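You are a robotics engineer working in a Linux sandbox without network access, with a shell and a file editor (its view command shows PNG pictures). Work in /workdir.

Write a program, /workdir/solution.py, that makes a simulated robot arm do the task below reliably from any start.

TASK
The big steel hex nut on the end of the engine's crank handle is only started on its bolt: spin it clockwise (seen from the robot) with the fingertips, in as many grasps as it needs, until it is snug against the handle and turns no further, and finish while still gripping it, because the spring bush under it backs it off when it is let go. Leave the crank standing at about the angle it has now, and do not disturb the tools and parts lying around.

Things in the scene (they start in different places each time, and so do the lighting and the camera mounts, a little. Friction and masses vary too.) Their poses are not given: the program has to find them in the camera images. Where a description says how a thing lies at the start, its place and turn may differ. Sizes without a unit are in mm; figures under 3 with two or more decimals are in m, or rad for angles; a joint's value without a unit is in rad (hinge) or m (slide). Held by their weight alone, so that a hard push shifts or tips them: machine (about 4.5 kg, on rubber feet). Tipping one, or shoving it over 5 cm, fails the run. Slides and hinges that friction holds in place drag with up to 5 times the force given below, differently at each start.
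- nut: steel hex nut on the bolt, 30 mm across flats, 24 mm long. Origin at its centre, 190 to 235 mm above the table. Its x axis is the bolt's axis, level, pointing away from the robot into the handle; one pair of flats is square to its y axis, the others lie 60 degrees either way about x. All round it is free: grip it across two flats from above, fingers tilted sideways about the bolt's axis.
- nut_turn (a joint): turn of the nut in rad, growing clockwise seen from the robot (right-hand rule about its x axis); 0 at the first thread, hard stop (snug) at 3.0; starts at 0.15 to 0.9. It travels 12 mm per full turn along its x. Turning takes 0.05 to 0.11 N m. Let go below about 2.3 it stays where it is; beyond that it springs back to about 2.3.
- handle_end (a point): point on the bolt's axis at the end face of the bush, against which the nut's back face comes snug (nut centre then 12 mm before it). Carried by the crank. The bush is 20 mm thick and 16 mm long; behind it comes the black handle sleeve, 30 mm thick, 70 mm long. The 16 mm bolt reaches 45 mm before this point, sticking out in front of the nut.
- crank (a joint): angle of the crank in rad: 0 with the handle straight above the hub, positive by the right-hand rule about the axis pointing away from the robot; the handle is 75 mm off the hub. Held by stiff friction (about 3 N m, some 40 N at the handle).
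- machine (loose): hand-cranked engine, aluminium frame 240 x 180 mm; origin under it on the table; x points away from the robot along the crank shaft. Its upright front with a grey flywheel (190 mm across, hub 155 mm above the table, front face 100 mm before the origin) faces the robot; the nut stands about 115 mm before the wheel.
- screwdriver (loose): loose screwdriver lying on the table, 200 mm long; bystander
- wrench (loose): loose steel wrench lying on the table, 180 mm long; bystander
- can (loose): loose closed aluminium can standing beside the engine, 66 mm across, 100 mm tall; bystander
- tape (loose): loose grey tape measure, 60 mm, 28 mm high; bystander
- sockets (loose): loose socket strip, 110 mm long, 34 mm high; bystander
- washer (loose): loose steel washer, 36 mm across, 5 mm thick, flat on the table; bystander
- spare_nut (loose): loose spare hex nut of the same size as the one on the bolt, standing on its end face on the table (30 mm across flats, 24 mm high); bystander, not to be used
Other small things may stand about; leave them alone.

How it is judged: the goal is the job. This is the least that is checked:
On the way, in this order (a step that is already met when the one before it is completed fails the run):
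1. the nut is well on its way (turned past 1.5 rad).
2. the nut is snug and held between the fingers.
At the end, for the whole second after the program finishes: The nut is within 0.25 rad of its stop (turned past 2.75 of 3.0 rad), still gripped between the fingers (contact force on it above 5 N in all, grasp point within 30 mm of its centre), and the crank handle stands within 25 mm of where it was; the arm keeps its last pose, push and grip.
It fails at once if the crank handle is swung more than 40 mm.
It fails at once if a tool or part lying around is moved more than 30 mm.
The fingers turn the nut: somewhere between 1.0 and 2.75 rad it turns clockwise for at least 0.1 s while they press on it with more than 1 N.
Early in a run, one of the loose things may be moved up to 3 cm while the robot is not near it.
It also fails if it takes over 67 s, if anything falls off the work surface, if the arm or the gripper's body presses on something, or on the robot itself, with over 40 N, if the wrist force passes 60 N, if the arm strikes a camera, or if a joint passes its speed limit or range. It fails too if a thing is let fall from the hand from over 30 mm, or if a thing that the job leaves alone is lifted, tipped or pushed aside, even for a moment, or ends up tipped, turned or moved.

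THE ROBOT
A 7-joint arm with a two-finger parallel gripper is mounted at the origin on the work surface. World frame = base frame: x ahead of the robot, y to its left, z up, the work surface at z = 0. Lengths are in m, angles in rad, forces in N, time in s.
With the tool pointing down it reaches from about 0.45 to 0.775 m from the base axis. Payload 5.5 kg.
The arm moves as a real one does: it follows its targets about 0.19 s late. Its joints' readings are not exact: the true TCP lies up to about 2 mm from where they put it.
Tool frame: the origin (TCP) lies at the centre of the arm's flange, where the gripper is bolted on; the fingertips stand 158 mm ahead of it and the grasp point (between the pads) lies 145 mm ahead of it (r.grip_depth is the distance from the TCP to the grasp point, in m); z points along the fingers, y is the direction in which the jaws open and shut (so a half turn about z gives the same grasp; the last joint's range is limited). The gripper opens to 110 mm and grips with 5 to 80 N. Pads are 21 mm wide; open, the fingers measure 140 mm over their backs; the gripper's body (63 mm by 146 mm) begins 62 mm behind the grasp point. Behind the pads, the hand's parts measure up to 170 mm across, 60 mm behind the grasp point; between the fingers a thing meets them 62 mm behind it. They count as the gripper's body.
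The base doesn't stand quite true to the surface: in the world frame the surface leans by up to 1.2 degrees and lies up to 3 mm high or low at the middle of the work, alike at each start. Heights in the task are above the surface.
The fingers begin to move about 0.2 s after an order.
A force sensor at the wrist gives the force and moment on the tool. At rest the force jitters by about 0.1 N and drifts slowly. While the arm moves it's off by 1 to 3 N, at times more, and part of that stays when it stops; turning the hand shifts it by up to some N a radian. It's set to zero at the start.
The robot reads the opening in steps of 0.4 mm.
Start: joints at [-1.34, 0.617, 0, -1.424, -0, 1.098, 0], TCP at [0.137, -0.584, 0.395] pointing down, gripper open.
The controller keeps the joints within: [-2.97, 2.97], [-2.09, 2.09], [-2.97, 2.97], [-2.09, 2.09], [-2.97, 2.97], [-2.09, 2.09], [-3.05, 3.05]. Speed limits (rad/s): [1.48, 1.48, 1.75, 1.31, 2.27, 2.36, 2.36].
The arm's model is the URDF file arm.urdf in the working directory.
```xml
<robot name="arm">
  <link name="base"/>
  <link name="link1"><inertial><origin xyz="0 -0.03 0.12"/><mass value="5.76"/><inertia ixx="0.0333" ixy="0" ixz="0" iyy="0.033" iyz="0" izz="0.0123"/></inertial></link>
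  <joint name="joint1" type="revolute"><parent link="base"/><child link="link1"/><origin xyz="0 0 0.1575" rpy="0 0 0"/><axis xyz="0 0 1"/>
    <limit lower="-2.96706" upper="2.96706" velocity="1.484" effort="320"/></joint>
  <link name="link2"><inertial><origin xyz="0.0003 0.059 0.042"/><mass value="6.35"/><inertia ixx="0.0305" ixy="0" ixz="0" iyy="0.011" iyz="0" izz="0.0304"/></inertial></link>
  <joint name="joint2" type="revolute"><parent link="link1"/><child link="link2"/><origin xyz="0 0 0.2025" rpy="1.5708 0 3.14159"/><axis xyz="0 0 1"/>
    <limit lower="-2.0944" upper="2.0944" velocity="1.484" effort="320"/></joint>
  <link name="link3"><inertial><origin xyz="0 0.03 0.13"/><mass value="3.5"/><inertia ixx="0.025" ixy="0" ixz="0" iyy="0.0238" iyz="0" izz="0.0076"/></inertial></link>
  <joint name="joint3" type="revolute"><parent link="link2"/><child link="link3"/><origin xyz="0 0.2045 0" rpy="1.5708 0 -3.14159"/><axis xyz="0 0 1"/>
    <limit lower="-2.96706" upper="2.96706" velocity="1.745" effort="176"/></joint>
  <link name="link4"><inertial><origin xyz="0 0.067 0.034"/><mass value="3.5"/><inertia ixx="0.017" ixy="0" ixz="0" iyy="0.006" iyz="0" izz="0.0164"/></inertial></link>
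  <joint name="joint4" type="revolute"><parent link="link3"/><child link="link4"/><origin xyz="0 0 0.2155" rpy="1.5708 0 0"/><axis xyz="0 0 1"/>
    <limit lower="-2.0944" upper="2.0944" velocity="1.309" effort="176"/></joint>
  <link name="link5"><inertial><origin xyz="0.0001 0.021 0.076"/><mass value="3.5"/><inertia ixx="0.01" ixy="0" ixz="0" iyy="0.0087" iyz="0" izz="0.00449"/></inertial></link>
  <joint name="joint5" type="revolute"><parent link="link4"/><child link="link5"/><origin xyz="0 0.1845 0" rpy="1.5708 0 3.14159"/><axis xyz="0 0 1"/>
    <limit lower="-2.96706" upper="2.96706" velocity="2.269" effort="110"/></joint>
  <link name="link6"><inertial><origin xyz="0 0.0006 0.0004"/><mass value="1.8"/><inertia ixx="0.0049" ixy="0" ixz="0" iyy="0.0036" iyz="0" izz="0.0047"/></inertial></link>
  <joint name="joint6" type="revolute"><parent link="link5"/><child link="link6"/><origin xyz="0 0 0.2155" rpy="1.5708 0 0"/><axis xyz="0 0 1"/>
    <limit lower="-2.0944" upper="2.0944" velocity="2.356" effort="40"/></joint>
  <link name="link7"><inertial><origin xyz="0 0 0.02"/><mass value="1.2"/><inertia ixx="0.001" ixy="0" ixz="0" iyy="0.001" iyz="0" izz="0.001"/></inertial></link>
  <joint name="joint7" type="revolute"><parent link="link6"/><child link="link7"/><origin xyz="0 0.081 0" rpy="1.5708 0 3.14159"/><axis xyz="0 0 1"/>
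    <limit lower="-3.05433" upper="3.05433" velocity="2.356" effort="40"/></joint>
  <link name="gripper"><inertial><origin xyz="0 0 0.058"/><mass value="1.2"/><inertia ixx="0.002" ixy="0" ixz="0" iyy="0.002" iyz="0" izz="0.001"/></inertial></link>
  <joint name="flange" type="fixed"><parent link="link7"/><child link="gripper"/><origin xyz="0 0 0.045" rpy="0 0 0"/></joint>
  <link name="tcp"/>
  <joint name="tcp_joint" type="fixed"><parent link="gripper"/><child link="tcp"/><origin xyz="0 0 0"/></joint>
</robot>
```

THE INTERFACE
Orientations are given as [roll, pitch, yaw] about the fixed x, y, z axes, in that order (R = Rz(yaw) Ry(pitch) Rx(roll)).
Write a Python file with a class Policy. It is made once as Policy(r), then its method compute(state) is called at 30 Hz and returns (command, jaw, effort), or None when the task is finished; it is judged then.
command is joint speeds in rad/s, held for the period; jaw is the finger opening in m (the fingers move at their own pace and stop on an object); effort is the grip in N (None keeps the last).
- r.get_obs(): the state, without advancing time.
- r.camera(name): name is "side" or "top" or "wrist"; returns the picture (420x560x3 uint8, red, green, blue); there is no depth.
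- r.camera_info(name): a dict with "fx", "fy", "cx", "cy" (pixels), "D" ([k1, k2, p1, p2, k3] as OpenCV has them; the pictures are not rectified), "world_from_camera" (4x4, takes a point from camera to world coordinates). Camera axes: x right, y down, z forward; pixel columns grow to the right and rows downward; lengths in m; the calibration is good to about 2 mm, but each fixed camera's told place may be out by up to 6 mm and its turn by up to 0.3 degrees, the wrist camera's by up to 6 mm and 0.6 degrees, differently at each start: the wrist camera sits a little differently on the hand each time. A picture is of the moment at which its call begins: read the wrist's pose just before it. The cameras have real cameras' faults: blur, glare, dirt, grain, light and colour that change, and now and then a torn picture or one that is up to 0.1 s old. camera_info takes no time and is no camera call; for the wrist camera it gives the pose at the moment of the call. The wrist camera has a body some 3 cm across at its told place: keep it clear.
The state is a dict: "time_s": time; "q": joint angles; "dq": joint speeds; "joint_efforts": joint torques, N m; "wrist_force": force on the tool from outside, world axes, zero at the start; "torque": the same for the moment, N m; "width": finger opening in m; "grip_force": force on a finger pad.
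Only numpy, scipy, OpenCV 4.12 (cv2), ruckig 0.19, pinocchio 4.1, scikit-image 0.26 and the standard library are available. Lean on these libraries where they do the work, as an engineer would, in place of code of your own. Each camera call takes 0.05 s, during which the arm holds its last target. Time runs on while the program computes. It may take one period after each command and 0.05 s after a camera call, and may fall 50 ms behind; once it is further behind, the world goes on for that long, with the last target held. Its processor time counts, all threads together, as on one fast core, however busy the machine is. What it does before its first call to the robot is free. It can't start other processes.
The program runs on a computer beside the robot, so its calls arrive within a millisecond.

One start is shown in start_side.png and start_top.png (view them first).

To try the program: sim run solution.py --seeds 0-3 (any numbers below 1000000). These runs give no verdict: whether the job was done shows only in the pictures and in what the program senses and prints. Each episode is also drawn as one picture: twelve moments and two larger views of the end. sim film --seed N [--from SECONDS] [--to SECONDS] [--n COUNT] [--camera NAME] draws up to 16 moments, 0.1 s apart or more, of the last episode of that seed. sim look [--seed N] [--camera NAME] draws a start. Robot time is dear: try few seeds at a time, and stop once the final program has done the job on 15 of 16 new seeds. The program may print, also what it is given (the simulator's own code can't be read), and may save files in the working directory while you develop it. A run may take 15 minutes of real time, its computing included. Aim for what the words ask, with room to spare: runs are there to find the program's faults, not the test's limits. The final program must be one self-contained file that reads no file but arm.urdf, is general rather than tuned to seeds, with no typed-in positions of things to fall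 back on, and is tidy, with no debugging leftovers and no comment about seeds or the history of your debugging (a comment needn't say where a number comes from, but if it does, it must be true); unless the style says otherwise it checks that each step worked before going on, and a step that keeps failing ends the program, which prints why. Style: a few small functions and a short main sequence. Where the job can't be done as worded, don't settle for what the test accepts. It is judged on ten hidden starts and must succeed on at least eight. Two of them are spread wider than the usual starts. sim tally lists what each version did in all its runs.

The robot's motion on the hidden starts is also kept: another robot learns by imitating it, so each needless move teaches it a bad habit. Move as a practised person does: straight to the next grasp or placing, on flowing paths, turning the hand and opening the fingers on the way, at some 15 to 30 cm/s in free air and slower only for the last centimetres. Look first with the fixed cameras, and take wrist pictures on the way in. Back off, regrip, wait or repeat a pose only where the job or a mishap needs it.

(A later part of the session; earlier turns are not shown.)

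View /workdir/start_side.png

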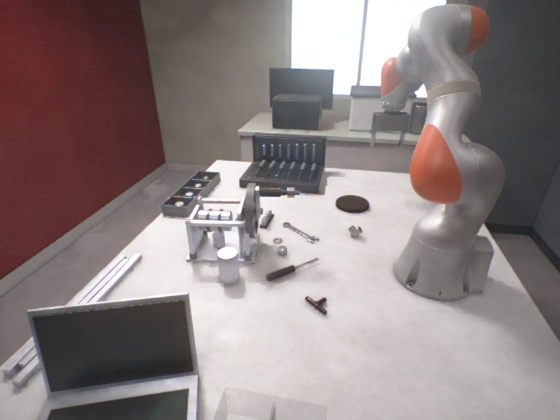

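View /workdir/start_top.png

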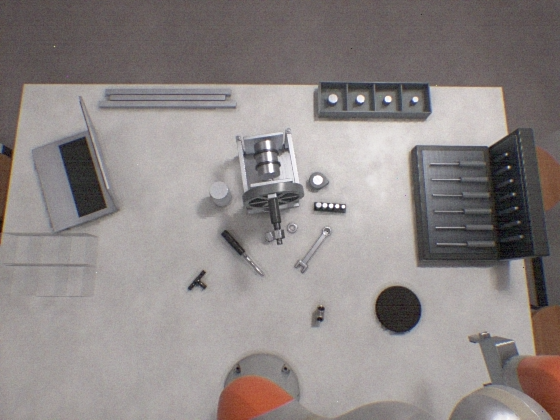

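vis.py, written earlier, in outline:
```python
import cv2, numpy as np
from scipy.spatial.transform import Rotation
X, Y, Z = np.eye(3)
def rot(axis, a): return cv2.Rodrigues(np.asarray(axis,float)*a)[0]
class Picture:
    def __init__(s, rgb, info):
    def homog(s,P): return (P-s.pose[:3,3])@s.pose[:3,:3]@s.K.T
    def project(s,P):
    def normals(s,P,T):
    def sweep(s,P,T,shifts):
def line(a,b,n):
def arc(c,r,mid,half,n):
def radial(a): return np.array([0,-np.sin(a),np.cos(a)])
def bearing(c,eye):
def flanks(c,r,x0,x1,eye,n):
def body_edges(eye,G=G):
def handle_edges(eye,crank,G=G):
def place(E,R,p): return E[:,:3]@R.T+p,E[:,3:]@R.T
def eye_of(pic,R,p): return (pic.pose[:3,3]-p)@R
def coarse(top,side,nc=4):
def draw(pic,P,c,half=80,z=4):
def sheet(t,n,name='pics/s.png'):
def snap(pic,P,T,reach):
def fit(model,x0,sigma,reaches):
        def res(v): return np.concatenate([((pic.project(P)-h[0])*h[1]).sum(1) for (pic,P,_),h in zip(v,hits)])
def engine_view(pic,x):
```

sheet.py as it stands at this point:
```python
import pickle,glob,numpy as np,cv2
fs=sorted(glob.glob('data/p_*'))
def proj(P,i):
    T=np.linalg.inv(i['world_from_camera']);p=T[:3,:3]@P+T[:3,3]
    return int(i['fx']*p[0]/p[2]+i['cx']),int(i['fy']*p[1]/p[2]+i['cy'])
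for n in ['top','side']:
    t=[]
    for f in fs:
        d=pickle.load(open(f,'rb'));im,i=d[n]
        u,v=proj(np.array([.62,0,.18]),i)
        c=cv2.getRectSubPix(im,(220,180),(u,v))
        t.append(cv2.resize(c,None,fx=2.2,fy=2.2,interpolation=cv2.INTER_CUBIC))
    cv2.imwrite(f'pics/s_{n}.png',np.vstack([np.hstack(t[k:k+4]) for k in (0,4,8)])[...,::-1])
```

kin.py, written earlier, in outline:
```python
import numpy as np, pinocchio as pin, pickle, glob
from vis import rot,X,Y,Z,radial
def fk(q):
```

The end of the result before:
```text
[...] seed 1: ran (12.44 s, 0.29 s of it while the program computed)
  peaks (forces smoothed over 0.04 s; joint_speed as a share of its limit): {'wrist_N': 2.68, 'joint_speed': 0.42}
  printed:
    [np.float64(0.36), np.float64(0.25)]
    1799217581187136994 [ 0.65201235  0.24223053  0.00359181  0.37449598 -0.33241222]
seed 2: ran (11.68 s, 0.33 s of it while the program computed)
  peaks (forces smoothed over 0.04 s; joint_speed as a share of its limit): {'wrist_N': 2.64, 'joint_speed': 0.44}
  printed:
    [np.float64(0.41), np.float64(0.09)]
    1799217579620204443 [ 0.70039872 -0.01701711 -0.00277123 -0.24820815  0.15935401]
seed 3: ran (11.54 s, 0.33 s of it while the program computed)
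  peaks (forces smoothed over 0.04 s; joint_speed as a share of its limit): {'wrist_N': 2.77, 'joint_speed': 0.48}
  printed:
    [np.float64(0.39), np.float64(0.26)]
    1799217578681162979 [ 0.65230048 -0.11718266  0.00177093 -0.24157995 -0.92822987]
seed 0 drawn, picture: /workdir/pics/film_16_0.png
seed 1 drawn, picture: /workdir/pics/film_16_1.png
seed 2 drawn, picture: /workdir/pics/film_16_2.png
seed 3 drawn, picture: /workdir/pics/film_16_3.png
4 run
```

```bash
cd /workdir; python - <<'E'
import pickle,glob,numpy as np,cv2
from vis import sheet
np.set_printoptions(precision=3,suppress=True,linewidth=160)
t=[]
for f in sorted(glob.glob('data/w_*')):
    d=pickle.load(open(f,'rb'));P=d['pics'];print(len(P))
    rest=[k for k,p in enumerate(P)]
    for k in (-17,-14,-9,-1):
        im=P[k][0];t.append((255*(im/np.percentile(im,99))**.7).clip(0,255).astype(np.uint8)[...,::-1])
sheet(t,4)
for st,q,g,j in d['log'][::8]:print(round(st['time_s'],2),(st['q']-q)*1e3,st['wrist_force'],st['torque'],round(st['width'],4),g[5:])
E
```

View /workdir/pics/s.png

View /workdir/pics/film_16_1.png

```text
25
23
25
27
0.0 [-0.028 -0.904 -0.016 -1.522  0.013 -2.243  0.015] [0. 0. 0.] [ 0.004 -0.009  0.003] 0.1105 [0. 0.]
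0.66 [-15.196  12.19  -10.557  14.734   7.042 -19.762  11.818] [-0.385 -0.595 -0.43 ] [-0.051  0.038  0.002] 0.1101 [0.    0.012]
0.97 [-52.564  53.827 -36.702  30.377  25.982 -81.866  44.847] [-0.208 -1.544 -1.518] [-0.151  0.056 -0.005] 0.1101 [0.   0.05]
1.29 [-69.413  67.857 -50.929  32.616  30.72  -65.866  64.018] [-0.689 -0.903  0.625] [-0.214 -0.025 -0.001] 0.1101 [0.    0.089]
1.61 [-64.968  25.27  -46.115  10.312  25.525 -18.356  64.863] [-0.917  2.753 -0.912] [-0.152 -0.125 -0.024] 0.1101 [0.    0.109]
1.93 [-61.336   2.871 -38.414   5.903  24.071   1.997  59.58 ] [4.063 2.794 0.435] [ 0.005 -0.36  -0.037] 0.1101 [0.   0.11]
2.19 [-78.997   2.823 -45.769   9.179  28.627   5.72   76.758] [ 2.059  2.72  -0.941] [-0.091 -0.232 -0.033] 0.1101 [0.   0.11]
2.51 [-78.767   2.952 -40.144   9.595  24.119   6.296  68.176] [0.293 2.442 0.528] [-0.034 -0.227 -0.035] 0.1101 [0.   0.11]
2.83 [-81.775  -2.128 -22.037   0.532   8.745  -1.123  -2.323] [0.079 1.084 0.532] [-0.008 -0.204 -0.027] 0.1101 [0.   0.11]
3.14 [-81.559  -6.558  -5.099  -8.02   -5.288  -7.85  -68.834] [0.192 1.881 0.036] [ 0.063 -0.215 -0.036] 0.1101 [0.   0.11]
3.46 [-74.853  -5.645  -1.863  -7.366  -7.923  -6.704 -72.607] [1.006 4.719 0.341] [ 0.238 -0.268 -0.06 ] 0.1101 [0.   0.11]
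3.73 [-94.245  -5.731  -1.989  -7.529 -11.23   -6.344 -91.521] [ 1.488  2.575 -1.148] [ 0.068 -0.237 -0.051] 0.1101 [0.   0.11]
4.04 [-91.564  -4.036  -1.622  -5.295 -11.894  -3.887 -88.784] [ 0.523  2.645 -0.195] [ 0.047 -0.241 -0.041] 0.1101 [0.   0.11]
4.36 [-87.135  -2.32   -1.323  -2.986 -12.088  -1.468 -84.562] [1.868 1.218 1.108] [ 0.035 -0.249 -0.038] 0.1101 [0.   0.11]
4.67 [-65.85   -0.228   3.356  -0.894 -10.694   0.566 -60.073] [ 0.861  1.379 -0.632] [ 0.095 -0.224 -0.038] 0.1101 [0.   0.11]
4.99 [-28.969   1.423  11.807  -0.072  -7.752   0.948 -16.071] [-0.482  3.221  0.34 ] [ 0.16  -0.194 -0.05 ] 0.1101 [0.   0.11]
5.26 [-16.273   2.327  19.654  -0.006  -8.112   0.959   4.286] [ 0.189  3.047 -0.382] [ 0.089 -0.212 -0.05 ] 0.1101 [0.   0.11]
5.62 [-10.492   1.514  14.491   0.285  -5.655   0.979   4.729] [ 0.387  2.381 -0.061] [ 0.096 -0.21  -0.042] 0.1101 [0.   0.11]
5.89 [-12.81   -5.963  19.074  25.945  -3.879  33.75    3.221] [0.187 2.565 0.331] [ 0.078 -0.221 -0.046] 0.1101 [0.    0.094]
6.21 [-12.641 -16.223  18.942  43.161   0.021  60.455   0.091] [0.25  2.816 0.828] [ 0.067 -0.217 -0.046] 0.1101 [0.   0.06]
6.53 [-10.664  -3.772  14.727  10.414  -4.222  16.066   3.632] [ 0.624  2.007 -0.663] [ 0.091 -0.222 -0.025] 0.1101 [0.   0.05]
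6.84 [-9.078  0.864 12.237  0.488 -5.289  1.246  4.477] [ 0.162  2.521 -0.305] [ 0.094 -0.212 -0.046] 0.1101 [0.   0.05]
7.16 [-14.309  -0.981  13.195   3.43    2.172   5.106  -3.804] [ 0.54   2.516 -0.251] [ 0.074 -0.216 -0.041] 0.1101 [-0.008  0.048]
7.47 [-67.033 -19.93   31.276  24.09   70.998  30.955 -80.38 ] [0.641 1.938 1.569] [ 0.101 -0.193 -0.038] 0.1101 [-0.114  0.022]
7.79 [ -93.091  -29.63    43.139    6.381  103.825  -11.529 -117.73 ] [-1.002  2.498 -0.593] [ 0.393 -0.111 -0.053] 0.1101 [-0.323  0.001]
8.06 [-76.821 -28.141  34.809  -9.185  78.438 -40.918 -90.344] [-0.633  4.075 -0.539] [ 0.585 -0.046 -0.057] 0.1101 [-0.473  0.   ]
8.38 [-14.787  -5.301   8.743  -2.089  11.417  -7.716 -13.737] [-0.094  2.929 -0.088] [ 0.731  0.018 -0.062] 0.1101 [-0.5  0. ]
8.69 [-2.884 -0.143  3.44  -0.094 -0.949  0.249  0.554] [ 0.056  2.747 -0.458] [ 0.738  0.02  -0.06 ] 0.1101 [-0.5  0. ]
9.01 [ 5.682  3.904 -0.205  1.488 -9.894  6.282 10.857] [-0.059  2.827 -0.521] [ 0.749  0.022 -0.052] 0.1101 [-0.487  0.   ]
9.28 [ 62.43   25.999 -22.277  10.293 -72.965  41.867  82.83 ] [-0.092  3.566 -0.746] [ 0.722  0.018 -0.069] 0.0708 [-0.362  0.   ]
9.59 [ 101.405   20.847  -37.052    9.598 -122.437   41.671  139.066] [0.284 2.711 0.331] [ 0.45  -0.087 -0.049] 0.07 [-0.133  0.   ]
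9.86 [ 133.097   -0.263  -48.211    3.786 -166.262   17.813  188.999] [0.58  2.356 0.214] [ 0.193 -0.187 -0.039] 0.07 [0.107 0.   ]
10.12 [ 123.512  -28.704  -44.331   -5.264 -156.622  -20.133  179.951] [0.883 2.202 0.804] [-0.119 -0.309 -0.038] 0.07 [0.341 0.   ]
10.44 [ 54.192 -25.691 -15.224  -6.531 -76.821 -25.197  88.57 ] [0.634 1.791 0.83 ] [-0.429 -0.416 -0.024] 0.07 [0.48 0.  ]
10.71 [  1.814  -4.052   8.117  -1.448 -20.15   -7.059  21.429] [0.744 1.452 0.081] [-0.575 -0.492 -0.012] 0.07 [0.5 0. ]
11.03 [-7.124  0.923 10.176 -0.062 -6.146 -1.728  5.295] [0.836 2.049 0.058] [-0.581 -0.465 -0.022] 0.07 [0.5 0. ]
```

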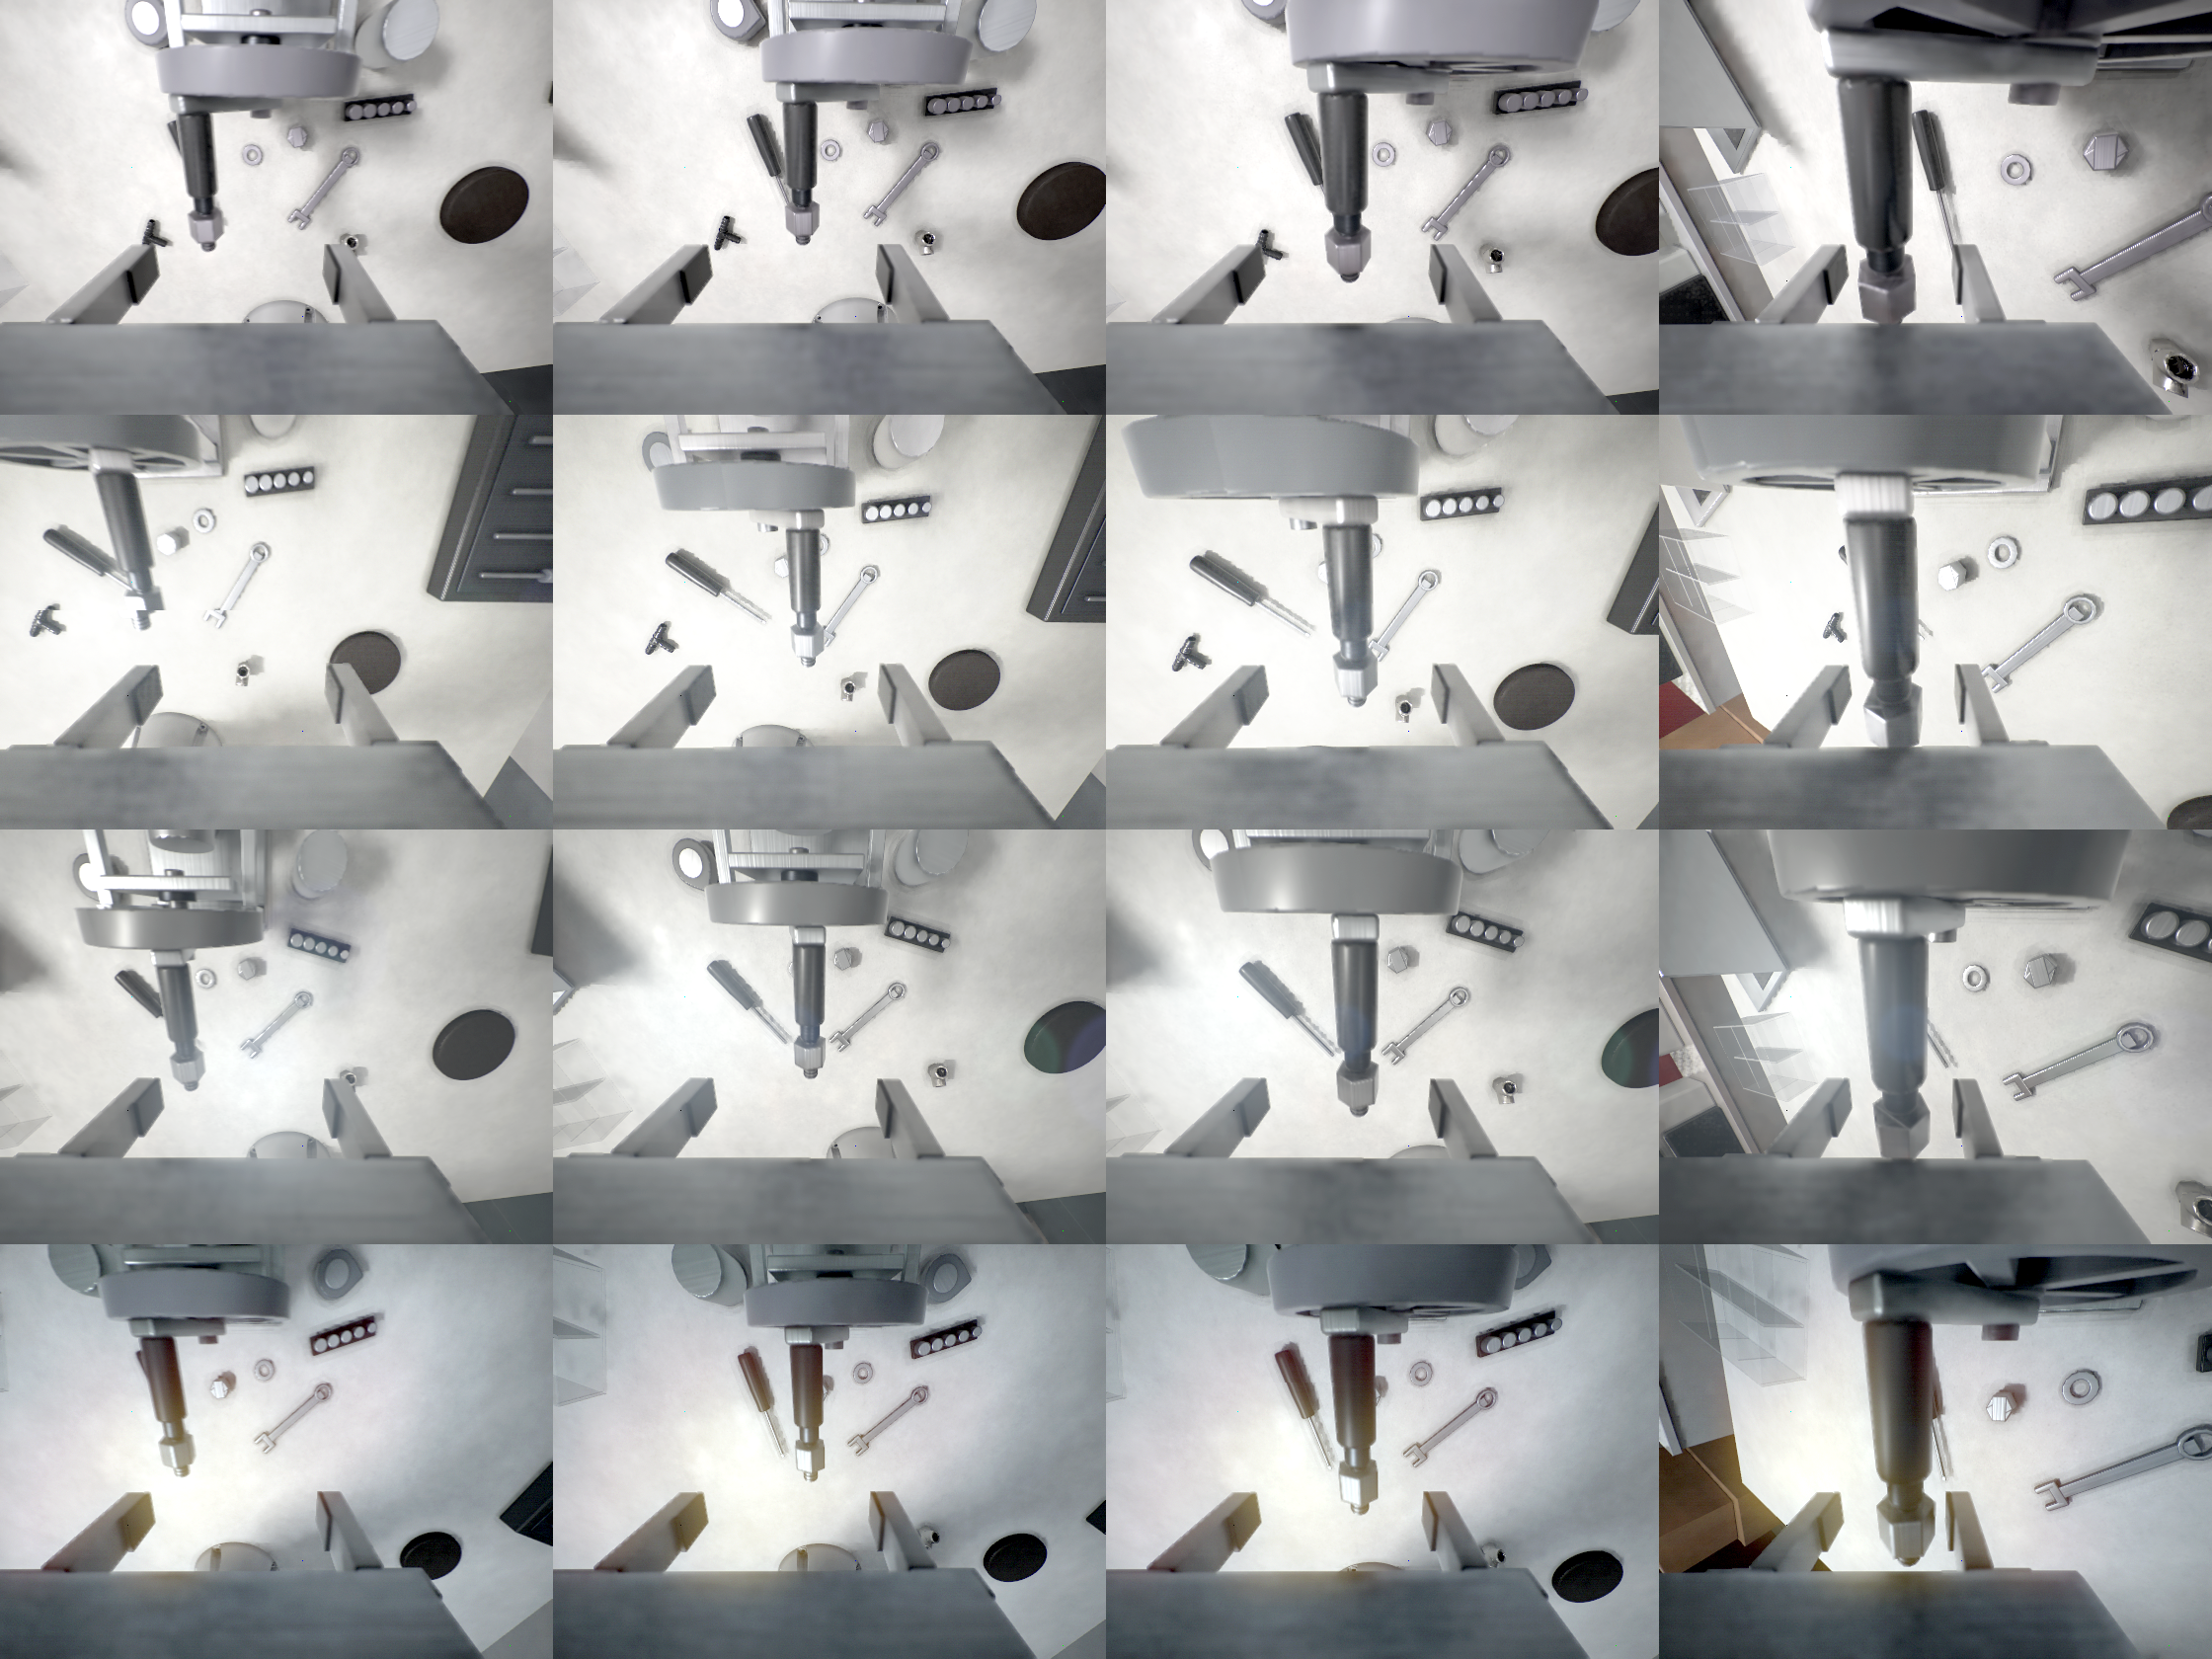

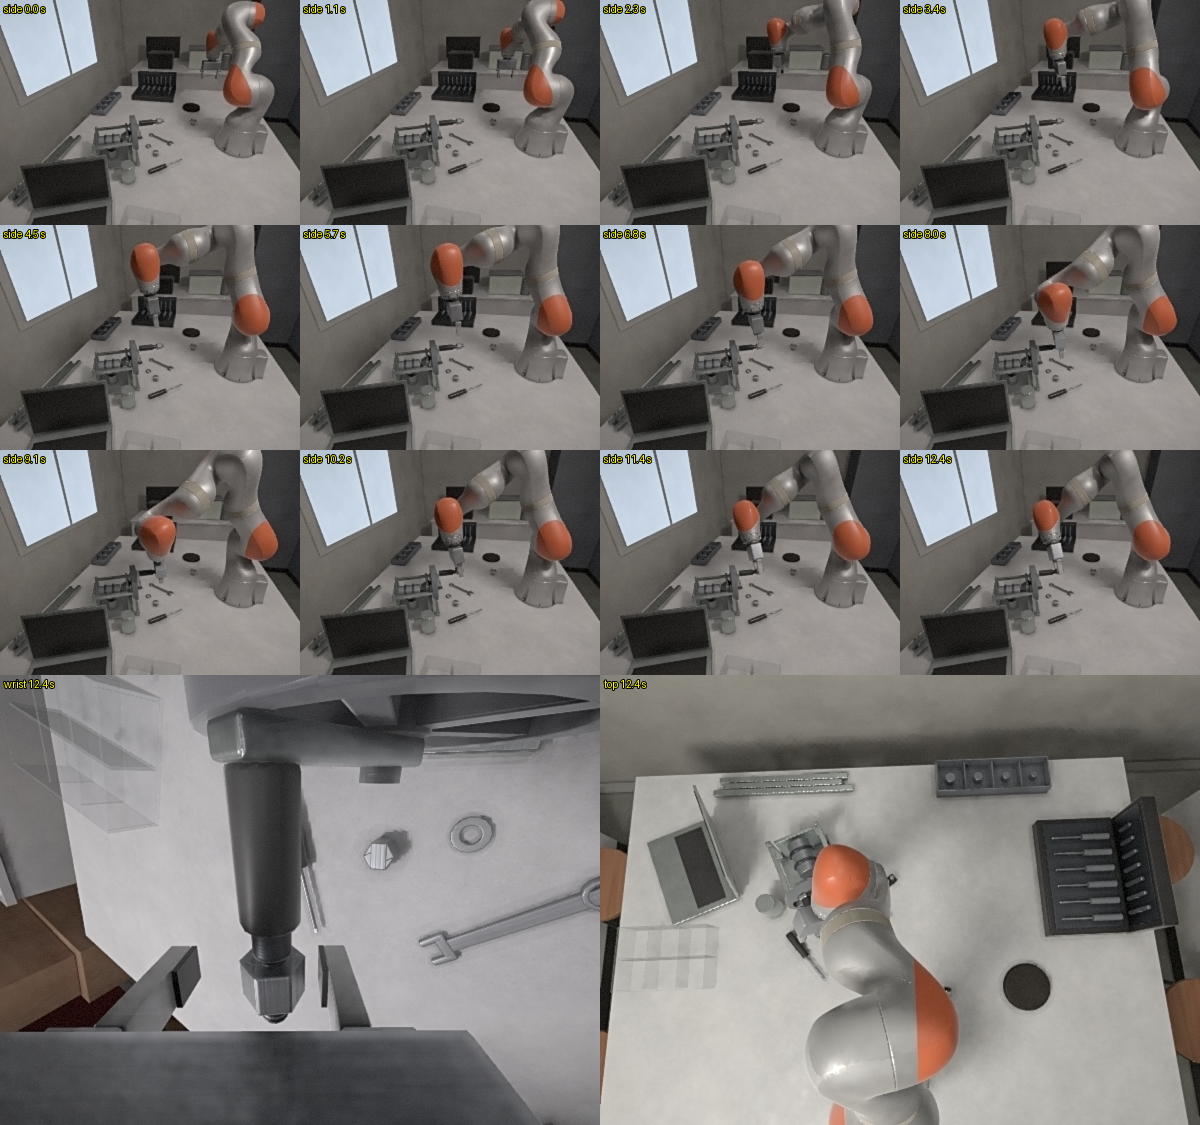

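```bash
cd /workdir; python - <<'E'
import pickle,glob,numpy as np,cv2
from vis import *
from kin import fk
np.set_printoptions(precision=4,suppress=True,linewidth=160)
t=[];t2=[]
for f in sorted(glob.glob('data/w_*')):
    d=pickle.load(open(f,'rb'));P=d['pics'];x=d['x']
    c=x[:3]+HUB+rot(Z,x[3])@(.075*radial(x[4])-.205*X)
    for k in (-13,-9,-7,-4,-1):
        pic=Picture(*P[k][:2]);t.append(draw(pic,np.zeros((0,3)),c,50,4))
    im=np.median([p[0] for p in P[:10]],0);im=(255*(im/np.percentile(im,99))**.7).clip(0,255).astype(np.uint8)
    t2.append(cv2.resize(im[235:345,20:480,::-1],None,fx=4,fy=4,interpolation=cv2.INTER_CUBIC))
    L=d['log'];A=[];b=[]
    for st,q,g,j in L:
        R=fk(st['q'])[:3,:3]
        A.append(np.c_[np.array([np.cross(R[:,i],-Z) for i in range(3)]).T,np.eye(3)]);b.append(st['torque'])
    A=np.vstack(A);b=np.concatenate(b);s=np.linalg.lstsq(A,b)[0];print(s,(b-A@s).reshape(-1,3).std(0))
    print([np.abs(np.linalg.inv(fk(p[2]['q']))@p[1]['world_from_camera']-np.linalg.inv(fk(P[0][2]['q']))@P[0][1]['world_from_camera']).max().round(5).item() for p in P[::3]])
sheet(t,5);sheet(t2,1,'pics/s2.png')
E
```

View /workdir/pics/s.png

View /workdir/pics/s2.png

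```text
[0.0415 0.0008 1.5075 0.0068 0.037  0.004 ] [0.0354 0.0245 0.0103]
[0.0, 1e-05, 1e-05, 0.0, 1e-05, 0.0, 1e-05, 1e-05, 0.0]
[-0.0361 -0.0164  1.5162 -0.0597  0.0414 -0.014 ] [0.0334 0.0301 0.028 ]
[0.0, 0.0, 1e-05, 1e-05, 1e-05, 1e-05, 1e-05, 0.0]
[0.0364 0.012  1.5093 0.0138 0.0255 0.0044] [0.0361 0.0263 0.01  ]
[0.0, 0.0, 0.0, 1e-05, 0.0, 0.0, 0.0, 0.0, 0.0]
[ 0.0277  0.0143  1.513   0.0052  0.0169 -0.0354] [0.0393 0.0263 0.018 ]
[0.0, 1e-05, 1e-05, 1e-05, 1e-05, 0.0, 0.0, 0.0, 1e-05]
```

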